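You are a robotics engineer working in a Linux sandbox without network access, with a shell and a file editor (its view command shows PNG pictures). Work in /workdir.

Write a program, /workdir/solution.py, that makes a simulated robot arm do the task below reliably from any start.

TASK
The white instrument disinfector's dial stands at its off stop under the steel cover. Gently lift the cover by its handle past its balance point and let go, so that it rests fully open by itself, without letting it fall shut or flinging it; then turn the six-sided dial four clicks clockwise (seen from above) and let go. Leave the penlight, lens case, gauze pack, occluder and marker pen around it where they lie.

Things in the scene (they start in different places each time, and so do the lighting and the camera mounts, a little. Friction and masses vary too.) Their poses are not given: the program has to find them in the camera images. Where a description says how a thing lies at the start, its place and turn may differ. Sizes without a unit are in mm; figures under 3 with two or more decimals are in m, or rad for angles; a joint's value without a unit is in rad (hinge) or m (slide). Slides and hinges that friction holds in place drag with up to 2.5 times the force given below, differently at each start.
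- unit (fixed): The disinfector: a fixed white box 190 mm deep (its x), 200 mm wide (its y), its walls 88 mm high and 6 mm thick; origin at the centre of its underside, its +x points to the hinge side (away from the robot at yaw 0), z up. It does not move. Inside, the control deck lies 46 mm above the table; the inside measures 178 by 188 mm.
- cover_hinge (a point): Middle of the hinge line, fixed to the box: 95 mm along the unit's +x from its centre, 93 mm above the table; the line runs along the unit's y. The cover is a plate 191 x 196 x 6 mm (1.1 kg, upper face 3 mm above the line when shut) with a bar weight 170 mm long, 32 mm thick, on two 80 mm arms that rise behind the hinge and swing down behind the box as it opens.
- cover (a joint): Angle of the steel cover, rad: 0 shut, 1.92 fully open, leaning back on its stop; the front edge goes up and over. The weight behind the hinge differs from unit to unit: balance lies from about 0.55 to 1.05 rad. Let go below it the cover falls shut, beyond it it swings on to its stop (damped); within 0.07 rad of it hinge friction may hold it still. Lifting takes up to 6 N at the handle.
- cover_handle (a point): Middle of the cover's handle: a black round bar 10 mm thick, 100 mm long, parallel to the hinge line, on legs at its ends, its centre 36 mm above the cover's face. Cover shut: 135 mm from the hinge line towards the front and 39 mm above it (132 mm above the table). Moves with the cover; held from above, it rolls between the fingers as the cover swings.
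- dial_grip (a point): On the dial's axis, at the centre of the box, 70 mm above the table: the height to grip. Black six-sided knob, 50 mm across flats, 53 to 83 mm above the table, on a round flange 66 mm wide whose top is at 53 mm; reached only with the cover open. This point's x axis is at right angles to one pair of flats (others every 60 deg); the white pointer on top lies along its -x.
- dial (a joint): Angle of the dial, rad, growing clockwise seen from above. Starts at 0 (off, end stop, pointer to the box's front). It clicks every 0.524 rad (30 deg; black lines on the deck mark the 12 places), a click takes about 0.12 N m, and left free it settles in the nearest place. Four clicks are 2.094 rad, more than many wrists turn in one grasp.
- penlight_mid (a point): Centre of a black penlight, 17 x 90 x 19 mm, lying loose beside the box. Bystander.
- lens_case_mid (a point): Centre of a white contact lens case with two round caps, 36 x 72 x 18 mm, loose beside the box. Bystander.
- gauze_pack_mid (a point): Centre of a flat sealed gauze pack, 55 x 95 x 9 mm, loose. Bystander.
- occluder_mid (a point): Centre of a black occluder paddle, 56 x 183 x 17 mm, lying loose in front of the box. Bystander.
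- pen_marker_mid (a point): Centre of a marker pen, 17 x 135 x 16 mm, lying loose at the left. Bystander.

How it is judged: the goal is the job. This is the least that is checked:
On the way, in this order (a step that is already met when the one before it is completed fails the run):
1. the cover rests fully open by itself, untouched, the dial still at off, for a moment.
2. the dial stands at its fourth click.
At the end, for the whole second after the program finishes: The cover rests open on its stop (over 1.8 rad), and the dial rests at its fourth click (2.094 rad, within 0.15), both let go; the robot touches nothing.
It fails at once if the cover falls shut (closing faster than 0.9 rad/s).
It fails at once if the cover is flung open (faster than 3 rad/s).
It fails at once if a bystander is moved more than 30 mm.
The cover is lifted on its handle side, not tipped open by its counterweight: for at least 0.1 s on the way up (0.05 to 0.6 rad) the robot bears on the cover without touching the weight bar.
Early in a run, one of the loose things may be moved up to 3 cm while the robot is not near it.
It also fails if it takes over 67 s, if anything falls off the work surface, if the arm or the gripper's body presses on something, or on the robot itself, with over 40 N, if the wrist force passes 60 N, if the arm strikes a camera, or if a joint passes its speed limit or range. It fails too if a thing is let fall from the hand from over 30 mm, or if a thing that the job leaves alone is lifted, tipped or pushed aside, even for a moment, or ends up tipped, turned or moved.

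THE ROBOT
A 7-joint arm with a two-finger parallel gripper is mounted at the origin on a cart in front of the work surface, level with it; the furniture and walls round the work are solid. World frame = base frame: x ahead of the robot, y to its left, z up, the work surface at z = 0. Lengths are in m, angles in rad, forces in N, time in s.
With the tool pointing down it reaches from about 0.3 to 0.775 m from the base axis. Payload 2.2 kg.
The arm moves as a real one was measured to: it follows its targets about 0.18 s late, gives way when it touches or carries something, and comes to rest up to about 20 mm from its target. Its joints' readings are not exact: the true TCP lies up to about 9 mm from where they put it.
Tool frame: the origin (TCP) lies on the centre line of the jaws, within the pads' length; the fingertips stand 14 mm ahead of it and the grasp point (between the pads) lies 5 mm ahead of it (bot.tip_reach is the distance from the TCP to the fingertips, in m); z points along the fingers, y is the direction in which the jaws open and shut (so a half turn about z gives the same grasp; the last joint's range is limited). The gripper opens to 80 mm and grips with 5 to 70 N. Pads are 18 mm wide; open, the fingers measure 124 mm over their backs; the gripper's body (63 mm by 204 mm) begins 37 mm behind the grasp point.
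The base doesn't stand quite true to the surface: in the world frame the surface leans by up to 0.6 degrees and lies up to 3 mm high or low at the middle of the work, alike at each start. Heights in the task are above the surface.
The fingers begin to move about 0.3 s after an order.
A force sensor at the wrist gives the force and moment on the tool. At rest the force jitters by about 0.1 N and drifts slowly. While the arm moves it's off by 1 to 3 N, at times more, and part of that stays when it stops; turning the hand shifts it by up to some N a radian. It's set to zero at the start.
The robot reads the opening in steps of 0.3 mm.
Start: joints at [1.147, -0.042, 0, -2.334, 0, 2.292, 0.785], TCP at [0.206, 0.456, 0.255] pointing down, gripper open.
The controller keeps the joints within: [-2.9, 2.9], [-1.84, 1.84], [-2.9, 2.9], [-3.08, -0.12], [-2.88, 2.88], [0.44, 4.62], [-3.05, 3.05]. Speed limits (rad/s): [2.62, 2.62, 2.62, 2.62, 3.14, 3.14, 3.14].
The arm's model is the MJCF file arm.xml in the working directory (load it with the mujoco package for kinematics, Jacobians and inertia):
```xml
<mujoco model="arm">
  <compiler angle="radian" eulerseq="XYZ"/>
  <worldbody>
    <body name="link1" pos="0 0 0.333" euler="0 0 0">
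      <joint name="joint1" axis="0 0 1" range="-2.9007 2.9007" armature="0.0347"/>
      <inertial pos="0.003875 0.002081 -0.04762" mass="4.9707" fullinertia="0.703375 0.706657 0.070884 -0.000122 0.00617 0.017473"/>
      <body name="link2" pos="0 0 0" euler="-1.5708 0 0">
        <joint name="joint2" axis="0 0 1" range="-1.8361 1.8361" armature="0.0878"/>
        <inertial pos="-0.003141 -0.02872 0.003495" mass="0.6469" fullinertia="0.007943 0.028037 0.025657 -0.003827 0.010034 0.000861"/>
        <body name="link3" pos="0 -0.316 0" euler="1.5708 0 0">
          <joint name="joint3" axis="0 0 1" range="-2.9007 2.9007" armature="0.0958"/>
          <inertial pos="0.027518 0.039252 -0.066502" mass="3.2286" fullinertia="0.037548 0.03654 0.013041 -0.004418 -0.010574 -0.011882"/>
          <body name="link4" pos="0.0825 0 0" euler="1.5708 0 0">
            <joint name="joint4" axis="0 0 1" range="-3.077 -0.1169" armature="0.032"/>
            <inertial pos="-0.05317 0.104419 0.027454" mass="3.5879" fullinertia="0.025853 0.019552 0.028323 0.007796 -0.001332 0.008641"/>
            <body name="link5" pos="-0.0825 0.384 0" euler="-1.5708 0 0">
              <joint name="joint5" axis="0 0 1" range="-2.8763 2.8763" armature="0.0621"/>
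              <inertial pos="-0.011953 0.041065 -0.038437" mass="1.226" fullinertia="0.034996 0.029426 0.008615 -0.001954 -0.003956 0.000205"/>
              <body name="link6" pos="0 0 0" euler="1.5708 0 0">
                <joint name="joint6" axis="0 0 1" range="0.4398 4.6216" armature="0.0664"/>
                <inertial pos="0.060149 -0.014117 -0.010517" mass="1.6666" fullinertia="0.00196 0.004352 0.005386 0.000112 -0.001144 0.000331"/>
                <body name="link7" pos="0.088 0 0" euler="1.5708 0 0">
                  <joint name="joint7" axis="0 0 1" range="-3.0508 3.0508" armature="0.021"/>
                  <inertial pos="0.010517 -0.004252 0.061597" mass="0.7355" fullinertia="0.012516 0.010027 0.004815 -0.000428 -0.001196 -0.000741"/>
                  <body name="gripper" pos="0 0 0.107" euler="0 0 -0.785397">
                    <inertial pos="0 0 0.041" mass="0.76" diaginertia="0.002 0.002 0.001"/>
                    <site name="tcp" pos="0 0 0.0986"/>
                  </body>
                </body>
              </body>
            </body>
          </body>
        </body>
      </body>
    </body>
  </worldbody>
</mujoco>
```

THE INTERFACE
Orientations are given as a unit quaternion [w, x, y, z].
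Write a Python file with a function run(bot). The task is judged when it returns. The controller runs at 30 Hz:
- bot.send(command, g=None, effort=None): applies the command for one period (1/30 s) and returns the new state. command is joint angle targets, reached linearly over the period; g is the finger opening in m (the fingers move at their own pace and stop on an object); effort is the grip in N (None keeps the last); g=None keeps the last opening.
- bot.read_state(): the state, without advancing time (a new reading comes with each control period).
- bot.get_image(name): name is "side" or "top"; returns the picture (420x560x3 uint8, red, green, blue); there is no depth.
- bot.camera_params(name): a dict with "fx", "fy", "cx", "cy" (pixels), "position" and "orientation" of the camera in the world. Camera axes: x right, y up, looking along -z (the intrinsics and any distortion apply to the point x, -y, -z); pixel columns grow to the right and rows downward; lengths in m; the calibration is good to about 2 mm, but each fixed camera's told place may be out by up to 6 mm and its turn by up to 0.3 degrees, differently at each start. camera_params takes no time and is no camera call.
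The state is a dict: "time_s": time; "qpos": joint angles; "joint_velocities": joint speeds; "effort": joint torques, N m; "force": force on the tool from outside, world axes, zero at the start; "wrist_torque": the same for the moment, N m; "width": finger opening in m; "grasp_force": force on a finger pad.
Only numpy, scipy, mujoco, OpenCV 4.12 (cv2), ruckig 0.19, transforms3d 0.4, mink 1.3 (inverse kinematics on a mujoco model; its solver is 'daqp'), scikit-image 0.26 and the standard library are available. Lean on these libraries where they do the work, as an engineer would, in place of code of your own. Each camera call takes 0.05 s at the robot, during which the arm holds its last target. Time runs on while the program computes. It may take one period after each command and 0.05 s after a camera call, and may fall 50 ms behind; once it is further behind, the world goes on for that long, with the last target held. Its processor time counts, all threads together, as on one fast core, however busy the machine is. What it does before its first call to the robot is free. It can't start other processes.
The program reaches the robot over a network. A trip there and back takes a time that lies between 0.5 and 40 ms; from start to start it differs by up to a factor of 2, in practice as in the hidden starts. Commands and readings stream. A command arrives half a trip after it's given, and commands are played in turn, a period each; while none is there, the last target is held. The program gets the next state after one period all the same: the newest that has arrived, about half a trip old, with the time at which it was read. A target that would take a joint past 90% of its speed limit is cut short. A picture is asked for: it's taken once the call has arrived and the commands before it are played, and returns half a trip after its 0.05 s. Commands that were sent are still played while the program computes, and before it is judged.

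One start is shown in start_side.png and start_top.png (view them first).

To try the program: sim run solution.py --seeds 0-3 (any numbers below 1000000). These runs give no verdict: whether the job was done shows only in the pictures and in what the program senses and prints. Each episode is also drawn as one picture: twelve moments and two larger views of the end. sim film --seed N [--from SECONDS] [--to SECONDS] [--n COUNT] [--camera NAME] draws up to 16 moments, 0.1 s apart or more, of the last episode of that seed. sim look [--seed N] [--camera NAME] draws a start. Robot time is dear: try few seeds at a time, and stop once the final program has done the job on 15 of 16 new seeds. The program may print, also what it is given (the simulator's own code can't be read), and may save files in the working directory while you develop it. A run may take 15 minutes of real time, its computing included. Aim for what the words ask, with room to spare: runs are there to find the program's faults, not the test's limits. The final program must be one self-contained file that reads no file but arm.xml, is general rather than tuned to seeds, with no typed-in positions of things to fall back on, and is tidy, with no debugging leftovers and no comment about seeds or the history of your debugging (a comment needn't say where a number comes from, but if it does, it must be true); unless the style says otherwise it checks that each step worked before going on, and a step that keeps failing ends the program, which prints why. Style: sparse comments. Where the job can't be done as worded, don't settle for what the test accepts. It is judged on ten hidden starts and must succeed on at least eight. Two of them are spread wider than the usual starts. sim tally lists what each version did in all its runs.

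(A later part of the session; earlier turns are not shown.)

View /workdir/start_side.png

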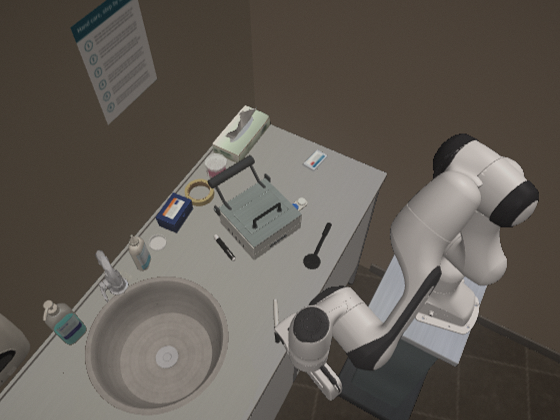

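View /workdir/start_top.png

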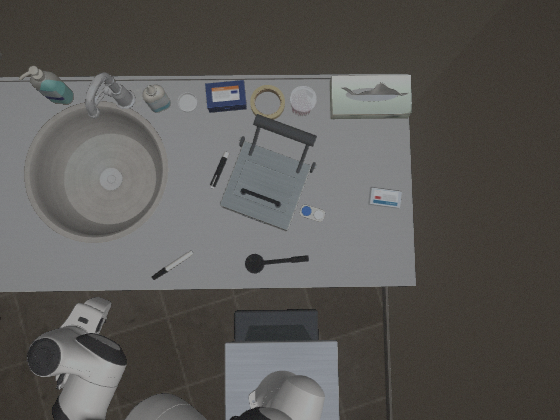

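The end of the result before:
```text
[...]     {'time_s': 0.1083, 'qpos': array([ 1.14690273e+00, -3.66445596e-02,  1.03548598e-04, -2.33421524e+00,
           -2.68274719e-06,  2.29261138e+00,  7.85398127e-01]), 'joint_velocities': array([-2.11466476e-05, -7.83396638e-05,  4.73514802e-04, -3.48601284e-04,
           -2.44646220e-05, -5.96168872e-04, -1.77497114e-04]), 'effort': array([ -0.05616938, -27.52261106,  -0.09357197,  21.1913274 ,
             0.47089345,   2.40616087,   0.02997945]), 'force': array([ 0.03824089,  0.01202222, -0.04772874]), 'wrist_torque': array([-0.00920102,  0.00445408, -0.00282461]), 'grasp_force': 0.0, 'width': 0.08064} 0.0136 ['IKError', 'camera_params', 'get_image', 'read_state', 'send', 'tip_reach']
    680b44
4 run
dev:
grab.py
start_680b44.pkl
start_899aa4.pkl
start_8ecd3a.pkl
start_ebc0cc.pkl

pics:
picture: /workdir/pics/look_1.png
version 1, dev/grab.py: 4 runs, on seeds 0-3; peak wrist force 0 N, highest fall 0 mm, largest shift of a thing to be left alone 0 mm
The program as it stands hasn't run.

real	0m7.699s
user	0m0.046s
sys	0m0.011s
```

```bash
cd /workdir; cat > dev/v.py <<'E'
import pickle,glob,cv2,numpy as np
from transforms3d.quaternions import quat2mat
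rows=[]
for k in ['8ecd3a','899aa4','ebc0cc','680b44']:
    d=pickle.load(open(f'dev/start_{k}.pkl','rb')); r=[]
    for n in ('top','side'):
        im,c=d[n]; R=quat2mat(c['orientation']); p=R.T@(np.array([.6,.03,.09])-c['position'])
        u,v=int(c['cx']+c['fx']*p[0]/-p[2]),int(c['cy']-c['fy']*p[1]/-p[2])
        r.append(cv2.resize(im[v-80:v+80,u-80:u+80],None,fx=3,fy=3,interpolation=cv2.INTER_CUBIC))
    rows.append(np.vstack(r))
cv2.imwrite('dev/o.png',np.hstack(rows)[...,::-1])
E
python dev/v.py; python -c "
import cv2;print(cv2.imread('pics/look_1.png').shape)"
```

View /workdir/dev/o.png

View /workdir/pics/look_1.png

```text
(420, 560, 3)
```

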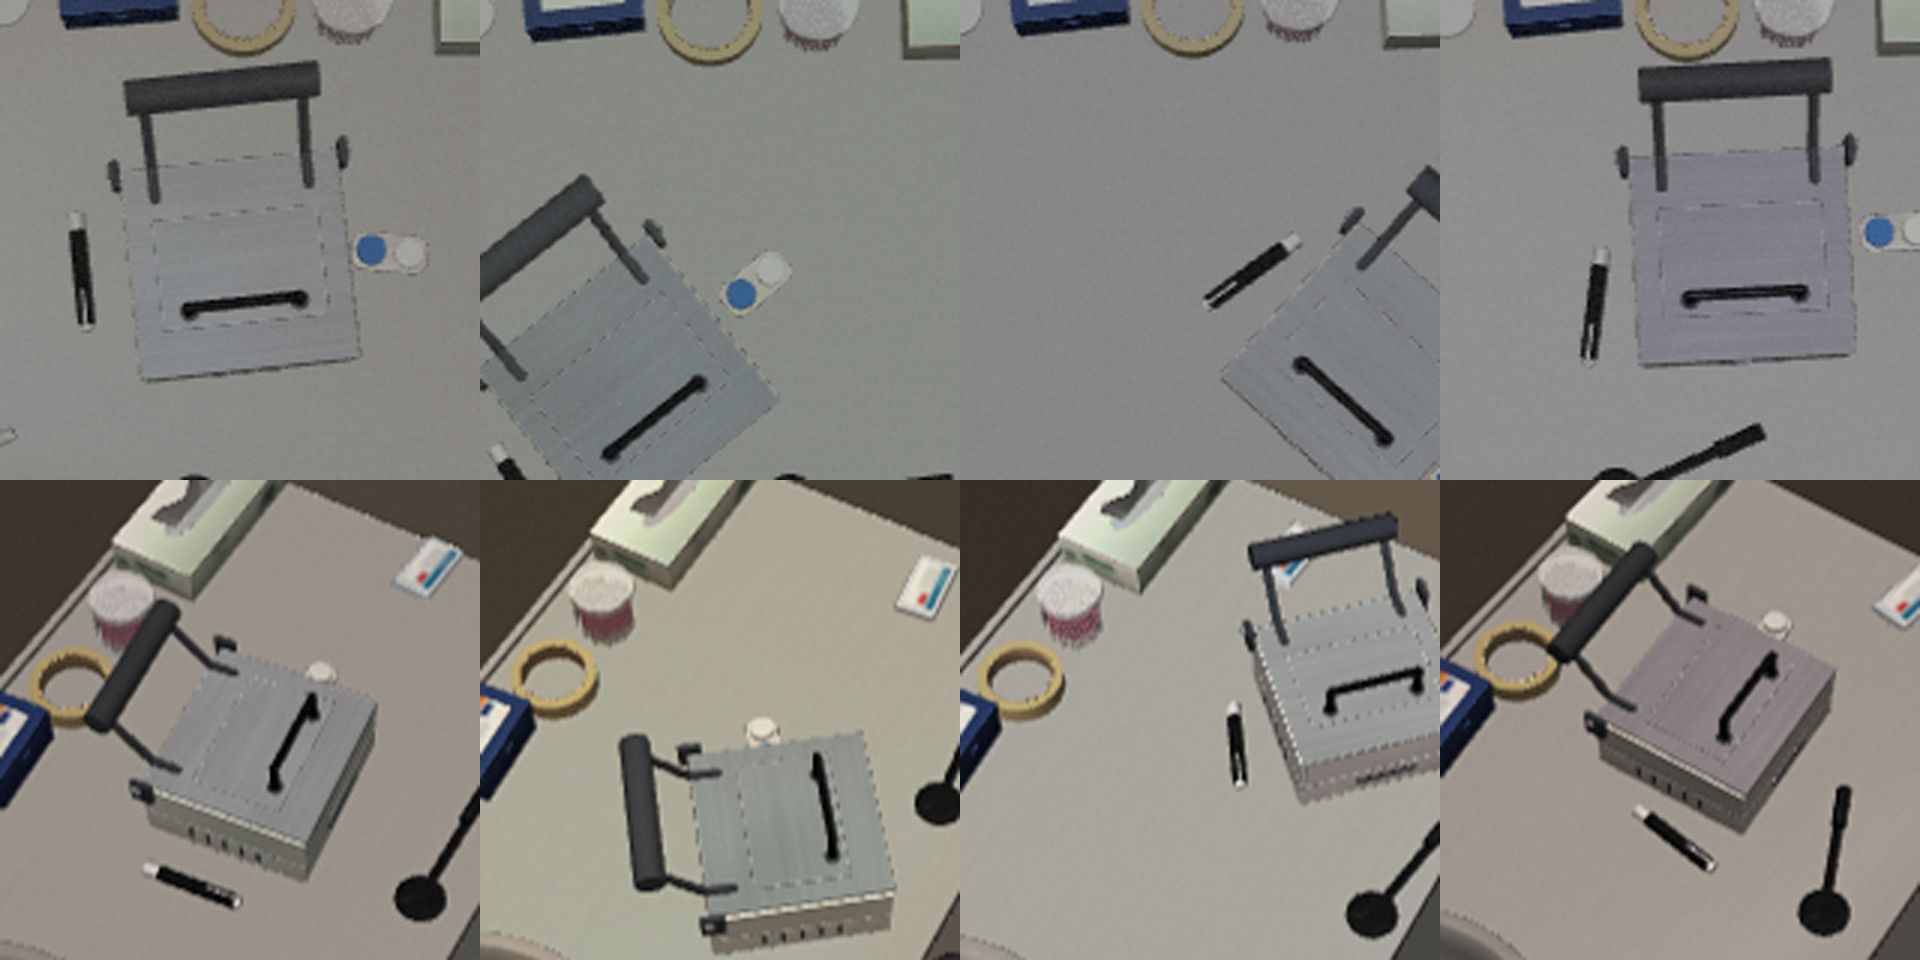

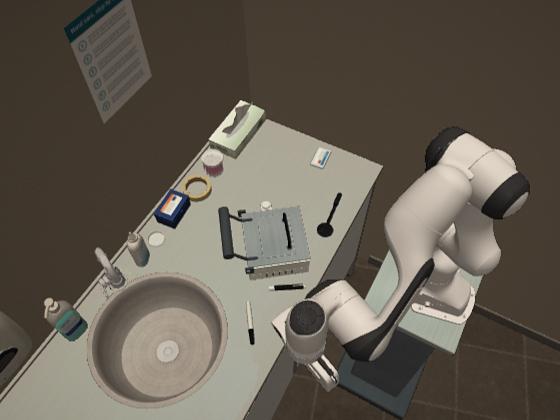

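```bash
cd /workdir; mkdir -p dev/looks; time for s in $(seq 0 39); do for c in top side; do sim look --seed $s --camera $c >/tmp/o; f=$(awk '{print $2}' /tmp/o); cp $f dev/looks/${c}_$s.png; done; done; cat /tmp/o
python -c "
import cv2,numpy as np
im=[cv2.imread(f'dev/looks/top_{s}.png')[70:310,150:400] for s in range(40)]
cv2.imwrite('dev/o.png',np.vstack([np.hstack(im[i*8:i*8+8]) for i in range(5)]))"
```

View /workdir/dev/o.png

```text
picture: /workdir/pics/look_81.png

real	2m41.067s
user	0m3.558s
sys	0m0.992s
```

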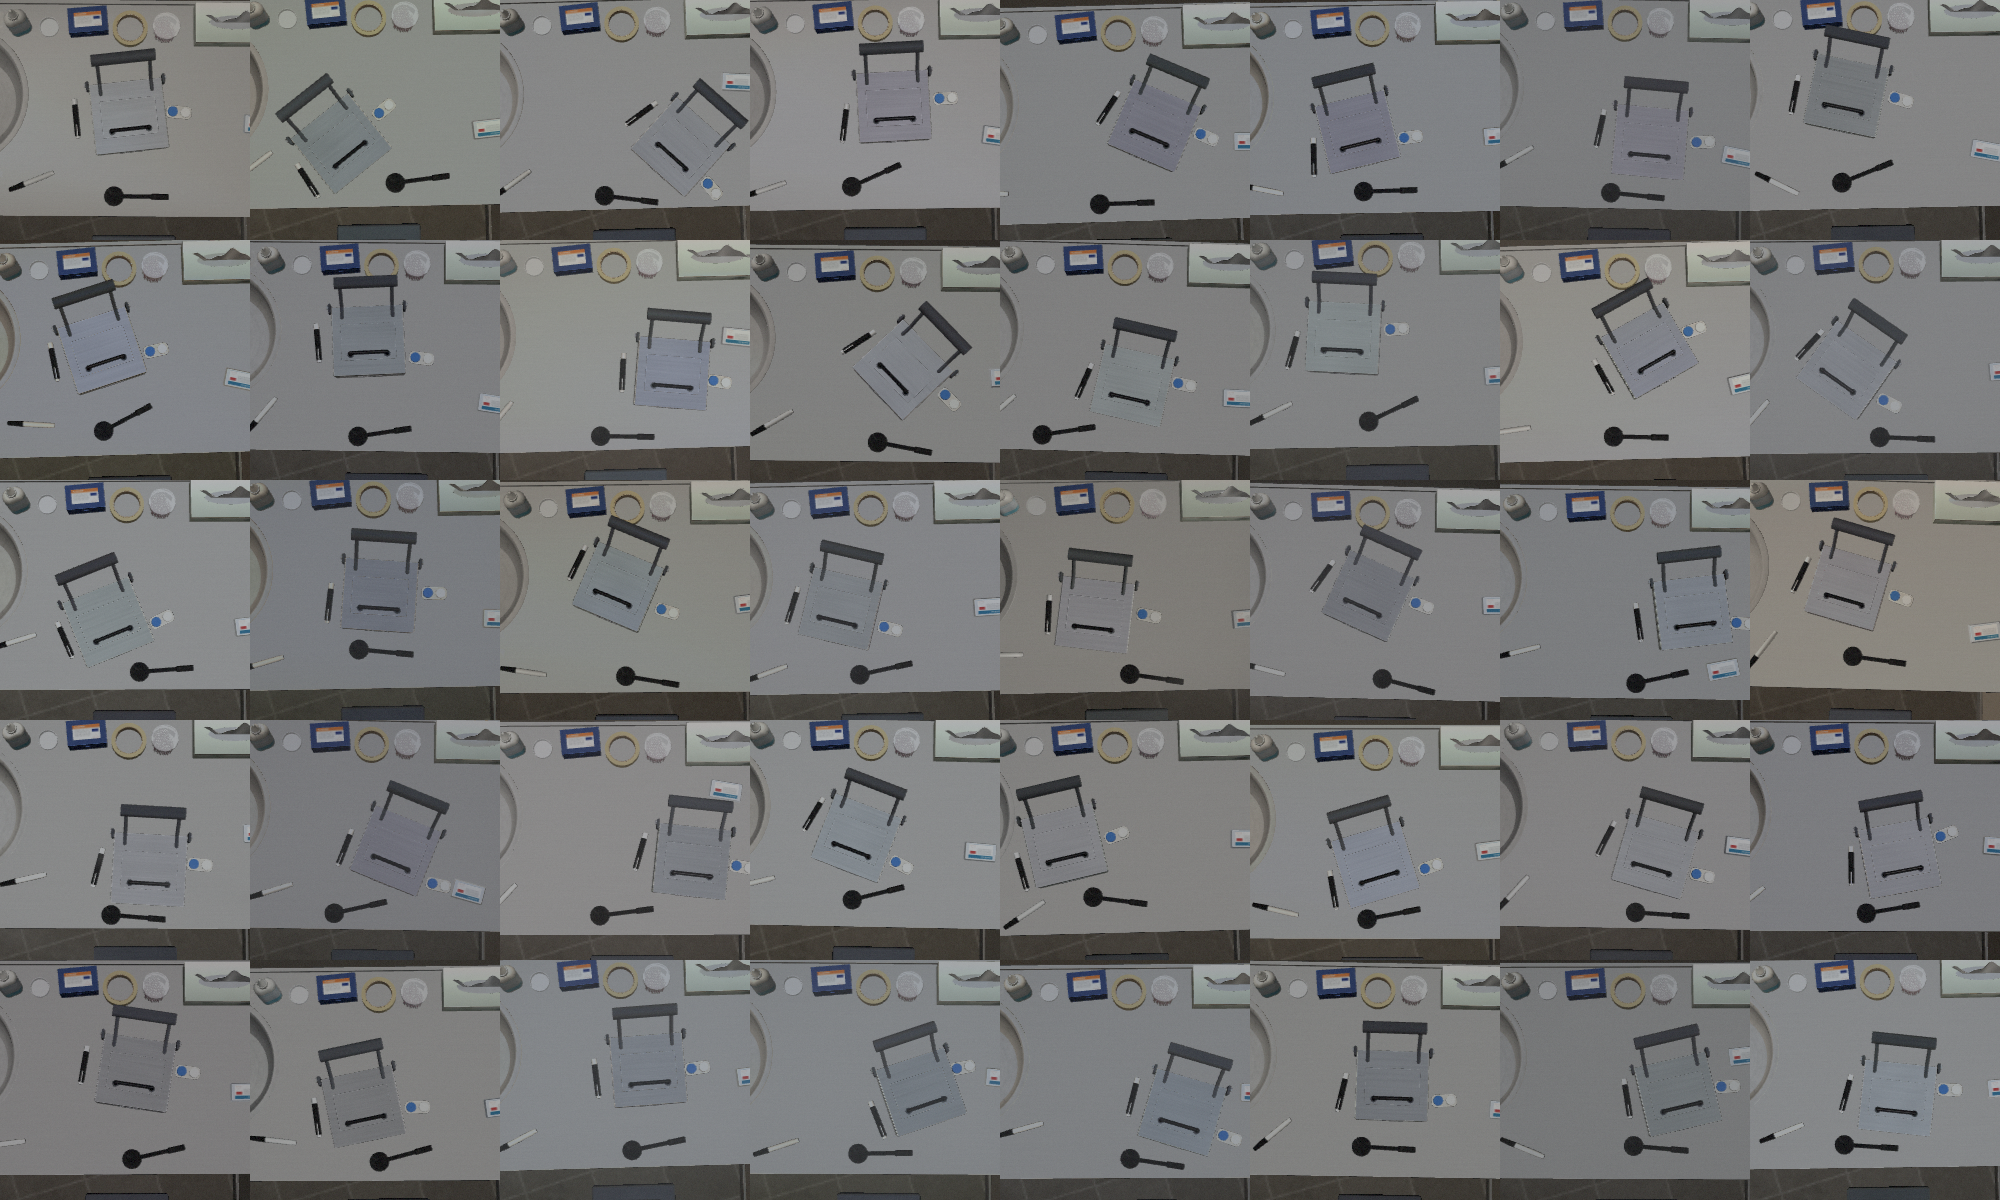

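```bash
cd /workdir; cat > dev/fitgeo.py <<'E'
import pickle,cv2,numpy as np
from transforms3d.quaternions import quat2mat
from scipy.optimize import least_squares
ks=['8ecd3a','899aa4','ebc0cc','680b44']
def proj(c,P):
    p=(P-c['position'])@quat2mat(c['orientation']); d=-p[...,2]
    return np.stack([c['cx']+c['fx']*p[...,0]/d,c['cy']-c['fy']*p[...,1]/d],-1),d
def back(c,u,v,z):
    r=quat2mat(c['orientation'])@np.array([(u-c['cx'])/c['fx'],-(v-c['cy'])/c['fy'],-1]); return c['position']+r*(z-c['position'][2])/r[2]
def dark(im):
    g=np.log(im.astype(np.float32).mean(2)+5)
    return 1-np.exp(-cv2.morphologyEx(g,cv2.MORPH_BLACKHAT,cv2.getStructuringElement(cv2.MORPH_ELLIPSE,(21,21))))
def parts(g):
    wx,wz,ay,ax0,ax1,bx,by,bz,hl=g
    P=[((-.04,-hl,.132),(-.04,hl,.132),.005,1),((wx,-.085,wz),(wx,.085,wz),.016,0)]
    for s in(-1,1):
        P+=[((-.04,s*hl,.132),(-.04,s*hl,.098),.005,1),((ax1,s*ay,.1),(wx,s*ay,wz),.005,1),((ax1,s*ay,.1),(ax0,s*ay,.1),.005,1),((bx-.008,s*by,bz),(bx+.008,s*by,bz),.007,1)]
    return P
def rend(c,pose,g,uv):
    x,y,a=pose;R=np.array([[np.cos(a),-np.sin(a),0],[np.sin(a),np.cos(a),0],[0,0,1]])
    out=np.zeros(len(uv))
    for p,q,r,cap in parts(g):
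        (A,B),d=proj(c,np.array([p,q])@R.T+[x,y,0]); rp=r*c['fx']/d.mean(); L=np.linalg.norm(B-A);e=(B-A)/L
        t=(uv-A)@e; n=np.abs((uv-A)@[-e[1],e[0]]); o=np.maximum(np.abs(t-L/2)-L/2,0)
        s=np.hypot(n,o)-rp if cap else np.maximum(n-rp,np.abs(t-L/2)-L/2)
        out=np.maximum(out,1/(1+np.exp(np.clip(s*2.2,-30,30))))
    return out
init={'8ecd3a':((185,312),(303,298)),'899aa4':((130,455),(220,381)),'ebc0cc':((340,362),(425,440)),'680b44':((248,300),(364,291))}
V=[];x0=[]
for k in ks:
    d=pickle.load(open(f'dev/start_{k}.pkl','rb')); c=d['top'][1]
    u,v=proj(c,np.array([.6,.03,.09]))[0].astype(int)
    a,b=[back(c,u-80+p[0]/3-.33,v-80+p[1]/3-.33,.132) for p in init[k]]
    yaw=np.arctan2(*(a-b)[1::-1])-np.pi/2; m=(a+b)/2+.04*np.array([np.cos(yaw),np.sin(yaw),0])
    for n in('top','side'):
        im,c=d[n]; u,v=proj(c,m+.04*np.array([np.cos(yaw),np.sin(yaw),0]))[0].astype(int)
        U,W=np.meshgrid(np.arange(u-60,u+60),np.arange(v-60,v+60))
        V.append((c,np.c_[U.ravel(),W.ravel()].astype(float),cv2.GaussianBlur(np.clip(dark(im)/.55,0,1),(0,0),.6)[W,U].ravel(),im[W,U])); x0+=[m[0],m[1],yaw]
g0=[.155,.16,.065,.06,.09,.095,.106,.093,.05]
def res(x): return np.concatenate([rend(c,x[9+3*i:12+3*i],x[:9],uv)-D for i,(c,uv,D,_) in enumerate(V)])
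r=least_squares(res,np.r_[g0,x0],x_scale=.01,loss='soft_l1',f_scale=.3,max_nfev=40);x=r.x
print(x[:9].round(4));print(x[9:].reshape(-1,3).round(4))
o=[]
for i,(c,uv,D,im) in enumerate(V):
    m=rend(c,x[9+3*i:12+3*i],x[:9],uv).reshape(120,120);D=D.reshape(120,120)
    o.append(cv2.resize((np.dstack([m,D,D])*255).astype('u1'),None,fx=4,fy=4))
cv2.imwrite('dev/o.png',np.vstack([np.hstack(o[::2]),np.hstack(o[1::2])])[...,::-1])
E
python dev/fitgeo.py
```

View /workdir/dev/o.png

```text
[0.1464 0.1557 0.0699 0.0639 0.0925 0.0896 0.1039 0.096  0.0517]
[[ 0.5815  0.0334  0.1097]
 [ 0.5697  0.0435  0.1201]
 [ 0.4751  0.1182  0.6573]
 [ 0.4765  0.1093  0.6564]
 [ 0.4778 -0.1215 -0.7646]
 [ 0.4804 -0.1105 -0.7573]
 [ 0.5889 -0.0224  0.0401]
 [ 0.5912 -0.0218  0.0402]]
```

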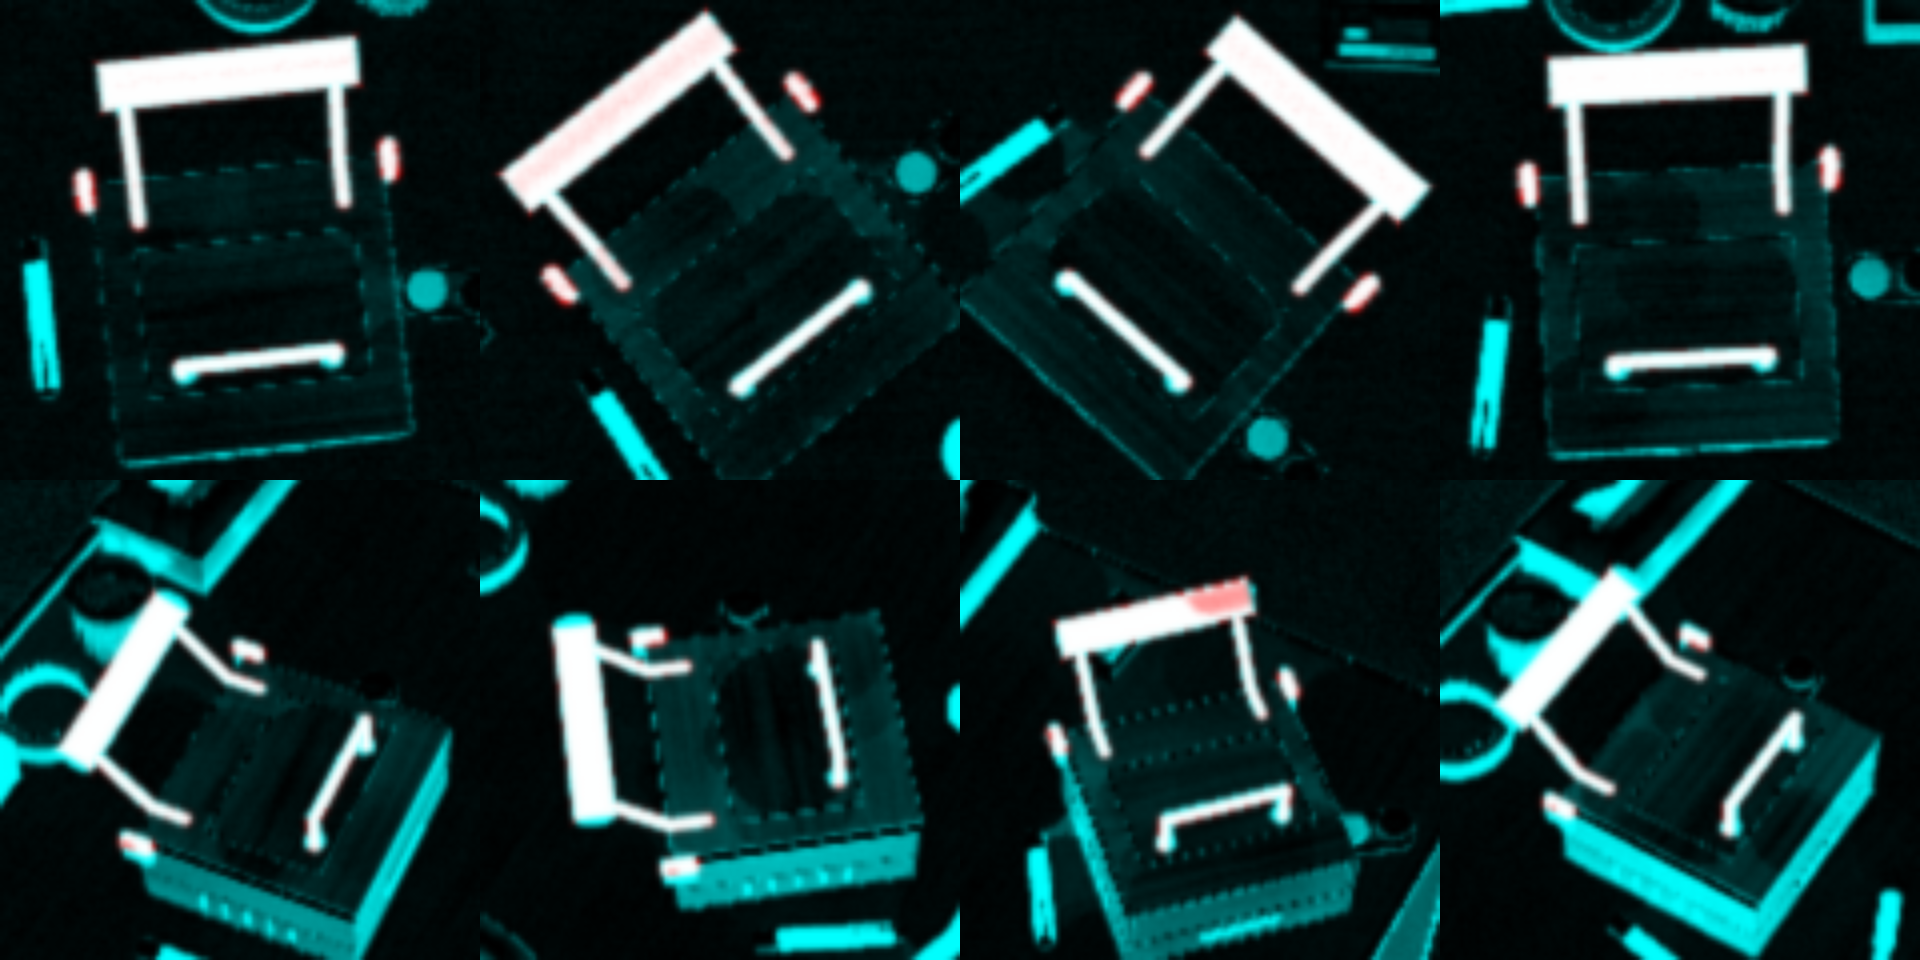

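```bash
cd /workdir; cat > dev/vision.py <<'E'
import cv2
import mink
import mujoco
import numpy as np
from ruckig import InputParameter, Ruckig, Trajectory
from scipy.ndimage import map_coordinates
from scipy.optimize import least_squares
from scipy.spatial.transform import Rotation
from transforms3d.quaternions import quat2mat

DT = 1 / 30

# The unit's geometry, in its own frame.
HINGE = np.array([0.095, 0.0, 0.093])
HANDLE = np.array([-0.040, 0.0, 0.132])
WEIGHT = np.array([0.1465, 0.0, 0.156])
COVER_FACE = 0.096
DIAL = np.array([0.0, 0.0, 0.070])
DIAL_TOP = 0.083
CLICK = np.pi / 6


class Failure(Exception):
    pass


def rot(axis, angle):
    return Rotation.from_euler(axis, angle).as_matrix()


def to_world(pose, points):
    """Points of the unit's frame in the world, for a unit at pose (x, y, yaw)."""
    return np.asarray(points) @ rot("z", pose[2]).T + [pose[0], pose[1], 0.0]


def swung(points, angle):
    """Where points of the shut cover go when it opens by angle."""
    return (np.asarray(points) - HINGE) @ rot("y", angle).T + HINGE


class View:
    def __init__(self, image, params):
        self.params = params
        self.axes = quat2mat(params["orientation"])
        self.grey = image.astype(np.float32).mean(axis=2)
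        disc = cv2.getStructuringElement(cv2.MORPH_ELLIPSE, (21, 21))
        dip = cv2.morphologyEx(np.log(self.grey + 5), cv2.MORPH_BLACKHAT, disc)
        self.dark = cv2.GaussianBlur(np.clip((1 - np.exp(-dip)) / 0.5, 0, 1), (0, 0), 0.6)

    def project(self, points):
        """Pixel positions of world points, and pixels per metre there."""
        c = self.params
        p = (points - np.asarray(c["position"])) @ self.axes
        depth = -p[..., 2]
        u, v = c["cx"] + c["fx"] * p[..., 0] / depth, c["cy"] - c["fy"] * p[..., 1] / depth
        return np.stack([u, v], axis=-1), c["fx"] / depth

    def sample(self, layer, points):
        uv, _ = self.project(points)
        return map_coordinates(layer, [uv[..., 1], uv[..., 0]], order=1, mode="nearest")


def dark_rods():
    """The shut cover's dark parts, as (end, end, radius): handle, weight, legs and arms."""
    y = np.array([0.0, 1.0, 0.0])
    rods = [(HANDLE - 0.055 * y, HANDLE + 0.055 * y, 0.005), (WEIGHT - 0.085 * y, WEIGHT + 0.085 * y, 0.016)]
    for side in (-y, y):
        leg, knee = HANDLE + 0.051 * side, [0.0925, 0, 0.1] + 0.07 * side
        rods += [(leg, leg - [0, 0, 0.036], 0.005), (knee, WEIGHT + 0.07 * side, 0.005),
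                 (knee, knee - [0.032, 0, 0], 0.005)]
    return rods


def search_unit(views):
    """Coarse pose: dark on the handle, the weight and its arms, light beside them."""
    step, pad = 0.005, 40
    xs, ys = np.arange(0.1, 1.05, step), np.arange(-0.65, 0.65, step)
    grid = np.stack(np.meshgrid(xs, ys, indexing="ij"), axis=-1)
    across, arms = np.linspace(-1, 1, 7), (-0.07, 0.07)
    groups = [(1.0, HANDLE[2], [(HANDLE[0], 0.045 * s) for s in across]),
              (1.0, WEIGHT[2], [(WEIGHT[0] + d, 0.075 * s) for s in across for d in (-0.007, 0.007)]),
              (0.5, 0.1, [(x, y) for x in (0.07, 0.09) for y in arms]),
              (-1.5, HANDLE[2], [(HANDLE[0] + d, 0.045 * s) for s in across for d in (-0.03, 0.03, 0.06)]),
              (-0.5, HANDLE[2], [(HANDLE[0], y) for y in (-0.08, 0.08)])]
    layers = {z: sum(v.sample(v.dark, np.dstack([grid, np.full(grid.shape[:2], z)])) for v in views) / len(views)
              for z in {g[1] for g in groups}}
    nx, ny = len(xs) - 2 * pad, len(ys) - 2 * pad
    best = (-np.inf, None)
    for yaw in np.radians(np.arange(-120, 121, 3)):
        score, turn = np.zeros((nx, ny), np.float32), rot("z", yaw)[:2, :2]
        for weight, z, points in groups:
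            for i, j in np.rint(np.array(points) @ turn.T / step).astype(int) + pad:
                score += weight / len(points) * layers[z][i:i + nx, j:j + ny]
        i, j = np.unravel_index(score.argmax(), score.shape)
        if score[i, j] > best[0]:
            best = (score[i, j], np.array([xs[i + pad], ys[j + pad], yaw]))
    return best


def fit_unit(view, guess):
    """The pose at which the drawn rods best match one picture, and how well they do."""
    rods = dark_rods()
    ends = np.array([r[:2] for r in rods])

    def outside(pose, pixels):
        uv, scale = view.project(to_world(pose, ends))
        gaps = []
        for (a, b), s, rod in zip(uv, scale.mean(axis=1), rods):
            half = np.linalg.norm(b - a) / 2
            e, d = (b - a) / (2 * half), pixels - (a + b) / 2
            gaps.append(np.maximum(np.abs(d @ [-e[1], e[0]]) - rod[2] * s, np.abs(d @ e) - half))
        return np.min(gaps, axis=0)

    centre = view.project(to_world(guess, HINGE))[0].astype(int)
    pixels = (np.mgrid[-75:76, -75:76].reshape(2, -1).T + centre)
    pixels = pixels[np.all((pixels >= 0) & (pixels < view.dark.shape[::-1]), axis=1)]
    pixels = pixels[outside(guess, pixels) < 7]
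    seen = view.dark[pixels[:, 1], pixels[:, 0]]

    def misfit(pose, sharpness):
        return 0.5 - 0.5 * np.tanh(sharpness * outside(pose, pixels)) - seen

    pose = guess
    for sharpness in (0.4, 1.1):
        pose = least_squares(misfit, pose, args=(sharpness,), x_scale=[1, 1, 10], loss="soft_l1",
                             f_scale=0.3, xtol=1e-4, max_nfev=20).x
    return pose, np.corrcoef(misfit(pose, 1.1) + seen, seen)[0, 1]
E
cat > dev/tv.py <<'E'
import sys,time,pickle;sys.path.insert(0,'dev')
from vision import *
ds=[pickle.load(open(f'dev/start_{k}.pkl','rb')) for k in ['8ecd3a','899aa4','ebc0cc','680b44']]
for d in ds:
    t=time.process_time();V=[View(*d[n]) for n in('top','side')];s,g=search_unit(V);t1=time.process_time()
    print(s,g,[ (p.round(4),round(c,2)) for p,c in [fit_unit(v,g) for v in V]],t1-t,time.process_time()-t1)
for s in range(40):
    o=[]
    for n in('top','side'):
        v=View(cv2.imread(f'dev/looks/{n}_{s}.png')[...,::-1],ds[0][n][1]);sc,g=search_unit([v]);p,c=fit_unit(v,g);o.append(f'{sc:.2f} {p.round(3)} {c:.2f}')
    print(s,*o)
E
python dev/tv.py
```

```text
1.7550316 [0.575      0.035      0.10471976] [(array([0.5813, 0.0333, 0.1093]), np.float64(0.98)), (array([0.5695, 0.0438, 0.1179]), np.float64(0.82))] 0.16056688600000002 0.1557597719999999
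2.101073 [0.475      0.115      0.62831853] [(array([0.475 , 0.1182, 0.6566]), np.float64(0.98)), (array([0.4761, 0.1095, 0.6545]), np.float64(0.91))] 0.139415568 0.10701647600000008
1.9303491 [ 0.48       -0.12       -0.73303829] [(array([ 0.4776, -0.1214, -0.7643]), np.float64(0.98)), (array([ 0.4803, -0.1101, -0.7593]), np.float64(0.93))] 0.1486934579999999 0.134004687
2.2187183 [ 0.59 -0.02  0.  ] [(array([ 0.5888, -0.0223,  0.0393]), np.float64(0.95)), (array([ 0.5909, -0.0211,  0.0354]), np.float64(0.8))] 0.15659259400000014 0.1424829879999998
0 2.27 [0.581 0.033 0.109] 0.97 2.25 [0.569 0.044 0.118] 0.84
1 2.31 [0.506 0.135 0.681] 0.98 2.20 [0.478 0.112 0.677] 0.91
2 2.24 [ 0.497 -0.107 -0.733] 0.97 2.06 [ 0.447 -0.134 -0.765] 0.93
3 2.20 [ 0.607 -0.007  0.055] 0.94 2.18 [ 0.573 -0.048 -0.033] 0.81
4 2.22 [ 0.556 -0.037 -0.4  ] 0.98 2.12 [ 0.532 -0.045 -0.482] 0.80
5 2.22 [0.537 0.091 0.242] 0.94 2.26 [0.525 0.05  0.234] 0.91
6 2.15 [ 0.51  -0.024 -0.089] 0.97 2.17 [ 0.481 -0.073 -0.108] 0.93
7 2.25 [ 0.638  0.122 -0.207] 0.88 2.24 [ 0.608  0.08  -0.277] 0.79
8 2.27 [0.597 0.107 0.319] 0.95 2.27 [0.567 0.068 0.295] 0.78
9 2.32 [0.623 0.062 0.05 ] 0.85 2.24 [ 0.588  0.044 -0.009] 0.81
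10 2.19 [ 0.533 -0.084 -0.085] 0.94 2.25 [ 0.505 -0.133 -0.138] 0.93
11 2.34 [ 0.545 -0.034 -0.804] 0.98 2.12 [ 0.539 -0.064 -0.858] 0.90
12 2.22 [ 0.5    0.024 -0.221] 0.95 2.28 [ 0.46  -0.001 -0.229] 0.95
13 2.29 [ 0.631  0.13  -0.041] 0.91 2.26 [ 0.574  0.117 -0.082] 0.77
14 2.26 [ 0.598 -0.021  0.519] 0.96 2.11 [ 0.574 -0.037  0.469] 0.78
15 2.22 [ 0.543  0.12  -0.606] 0.98 2.22 [ 0.499  0.116 -0.613] 0.95
16 2.23 [0.509 0.089 0.386] 0.95 2.18 [0.498 0.073 0.387] 0.92
17 2.17 [ 0.584  0.031 -0.066] 0.98 2.19 [ 0.567 -0.008 -0.1  ] 0.83
18 2.26 [ 0.606  0.063 -0.39 ] 0.94 2.13 [ 0.587  0.036 -0.422] 0.84
19 2.13 [ 0.545  0.136 -0.221] 0.95 2.26 [ 0.53   0.109 -0.275] 0.90
20 2.28 [ 0.529  0.125 -0.113] 0.98 2.29 [ 0.488  0.078 -0.166] 0.95
21 2.08 [ 0.581  0.062 -0.42 ] 0.94 2.23 [ 0.587  0.031 -0.385] 0.82
22 2.21 [ 0.537 -0.139  0.113] 0.95 2.18 [ 0.546 -0.159  0.109] 0.78
23 2.27 [ 0.602  0.116 -0.278] 0.93 2.17 [ 0.587  0.091 -0.268] 0.90
24 2.30 [ 0.49  -0.021 -0.056] 0.98 2.24 [ 0.447 -0.032 -0.044] 0.94
25 2.19 [ 0.54  -0.012 -0.388] 0.96 2.23 [ 0.528 -0.055 -0.364] 0.95
26 2.08 [ 0.513 -0.138 -0.108] 0.94 2.25 [ 0.488 -0.182 -0.164] 0.92
27 2.21 [ 0.574  0.094 -0.362] 0.95 2.26 [ 0.538  0.043 -0.393] 0.91
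28 2.27 [0.556 0.209 0.239] 0.98 2.29 [0.545 0.147 0.173] 0.91
29 2.28 [0.503 0.043 0.295] 0.98 2.18 [0.489 0.016 0.266] 0.93
30 2.29 [ 0.526 -0.037 -0.28 ] 0.96 2.25 [ 0.485 -0.035 -0.284] 0.95
31 2.25 [ 0.521 -0.023  0.181] 0.96 2.30 [ 0.503 -0.031  0.16 ] 0.93
32 2.21 [ 0.59   0.015 -0.15 ] 0.96 2.23 [ 0.566 -0.024 -0.135] 0.83
33 2.17 [0.498 0.076 0.216] 0.96 2.24 [0.504 0.075 0.188] 0.94
34 2.02 [ 0.597 -0.019  0.079] 0.98 2.20 [ 0.547 -0.044  0.052] 0.81
35 2.07 [ 0.538 -0.081  0.326] 0.98 2.24 [ 0.5   -0.109  0.297] 0.84
36 2.15 [ 0.484 -0.111 -0.286] 0.98 2.21 [ 0.454 -0.13  -0.331] 0.93
37 2.32 [ 0.554 -0.003 -0.032] 0.97 2.23 [ 0.517 -0.001 -0.062] 0.84
38 2.23 [ 0.534 -0.099  0.234] 0.98 2.26 [ 0.547 -0.117  0.225] 0.81
39 2.18 [ 0.521 -0.017 -0.103] 0.98 2.24 [ 0.483 -0.025 -0.13 ] 0.94
```

```bash
cd /workdir; cat dev/vision.py > dev/sysid.py; cat >> dev/sysid.py <<'E'

import pickle
model=mujoco.MjModel.from_xml_path('arm.xml'); cfg=mink.Configuration(model)
task=mink.FrameTask('tcp','site',1.0,0.3,lm_damping=1e-3); post=mink.PostureTask(model,[0,0,0.02,0,0,0,0]); post.set_target(np.zeros(7))
def ik(p,R,q):
    cfg.update(q); task.set_target(mink.SE3.from_rotation_and_translation(mink.SO3.from_matrix(R),p))
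    for _ in range(3): cfg.integrate_inplace(mink.solve_ik(cfg,[task,post],1.0,'daqp',1e-6),1.0)
    return cfg.q.copy()
def run(bot):
    V=[View(bot.get_image(n),bot.camera_params(n)) for n in('top','side')];s,g=search_unit(V)
    pose=np.mean([fit_unit(v,g)[0] for v in V],0);print(pose)
    st=bot.read_state();q=st['qpos'].copy();cfg.update(q);T=cfg.get_transform_frame_to_world('tcp','site');print(T.as_matrix().round(3))
    log=[];S={'x':np.r_[T.translation(),1.147],'q':q}
    def go(x,dur,tag,g=None,lin=False,stop=None):
        x0=S['x'];n=int(dur*30)
        for i in range(1,n+1):
            s=i/n; s=s if lin else s**3*(10-15*s+6*s*s)
            S['x']=x0+(x-x0)*s;S['q']=ik(S['x'][:3],rot('z',S['x'][3])@np.diag([1,-1,-1.]),S['q'])
            st=bot.send(S['q'],g);log.append((tag,S['x'].copy(),S['q'].copy(),st))
            if stop and stop(st):return
    h=np.r_[to_world(pose,[-.04,0,.23]),pose[2]+np.pi/2]
    go(h,2.5,'go');go(h,1,'hold')
    for k,a in((0,.04),(1,.04),(2,.04),(3,-.5)):
        d=np.zeros(4);d[k]=a;go(h+d,2,'tri',lin=True);go(h,2,'tri',lin=True)
    go(h-[0,0,.08,0],1.5,'down',g=.07);go(S['x'],.7,'hold');f0=bot.read_state()['force']
    go(h-[0,0,.16,0],5,'touch',lin=True,stop=lambda s:s['force'][2]-f0[2]>12);go(S['x'],.7,'hold')
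    go(h,3,'up',lin=True);go(h,1,'close',g=0.0);go(h,1,'open',g=.08)
    pickle.dump(log,open('dev/sysid.pkl','wb'))
E
sim run dev/sysid.py --seeds 0
cat > dev/ps.py <<'E'
import pickle,numpy as np,mujoco,cv2
m=mujoco.MjModel.from_xml_path('arm.xml');d=mujoco.MjData(m)
def fk(q): d.qpos[:]=q;mujoco.mj_kinematics(m,d);return d.site_xpos[0].copy()
def plot(t,series,fn,W=1800,H=200,marks=()):
    C=[(0,0,220),(0,160,0),(220,0,0),(0,160,200),(200,0,200),(160,160,0),(0,0,0)];o=[]
    for name,Y in series:
        Y=np.array(Y,float).reshape(len(t),-1);im=np.full((H,W,3),255,'u1');lo,hi=np.nanmin(Y),np.nanmax(Y)+1e-9
        X=lambda t_:(60+(t_-t[0])/(t[-1]-t[0])*(W-70));Z=lambda y:H-10-(y-lo)/(hi-lo)*(H-25)
        for s in range(int(t[0])+1,int(t[-1])+1):
            cv2.line(im,(int(X(s)),0),(int(X(s)),H),(235,)*3);cv2.putText(im,str(s),(int(X(s)),H-1),0,.35,(90,)*3)
        for y in np.linspace(lo,hi,5):cv2.putText(im,f'{y:.3g}',(0,int(Z(y))+4),0,.4,(0,0,0))
        if lo<0<hi:cv2.line(im,(60,int(Z(0))),(W,int(Z(0))),(170,)*3)
        for k in range(Y.shape[1]):cv2.polylines(im,[np.c_[X(t),Z(Y[:,k])].astype('i4')],False,C[k%7],1,cv2.LINE_AA)
        cv2.putText(im,name,(70,12),0,.5,(0,0,0));im[-1]=0;o.append(im)
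    cv2.imwrite(fn,np.vstack(o))
if __name__=='__main__':
    L=pickle.load(open('dev/sysid.pkl','rb'));t=np.array([l[3]['time_s'] for l in L]);g=lambda k:np.array([l[3][k] for l in L])
    qc=np.array([l[2] for l in L]);q=g('qpos');P=np.array([fk(x) for x in q]);Pc=np.array([fk(x) for x in qc]);s=t>3.7
    plot(t[s],[('cmd',(Pc-Pc[100])[s]*1e3),('act',(P-Pc[100])[s]*1e3),('err mm',(P-Pc)[s]*1e3),('qerr',(q-qc)[s]),('F',g('force')[s]),('M',g('wrist_torque')[s]),('w',g('width')[s])],'dev/o.png')
E
python dev/ps.py
```

View /workdir/dev/o.png

```text
seed 0: ran (31.74 s, 0.13 s of it while the program computed)
  peaks (forces smoothed over 0.04 s; joint_speed as a share of its limit): {'wrist_N': 14.54, 'joint_speed': 0.41}
  printed:
    [0.57538882 0.03854536 0.11362545]
    [[ 0.411  0.912 -0.002  0.205]
     [ 0.912 -0.411 -0.005  0.455]
     [-0.005  0.    -1.     0.252]
     [ 0.     0.     0.     1.   ]]
seed 0 drawn, picture: /workdir/pics/film_5_0.png
1 run
```

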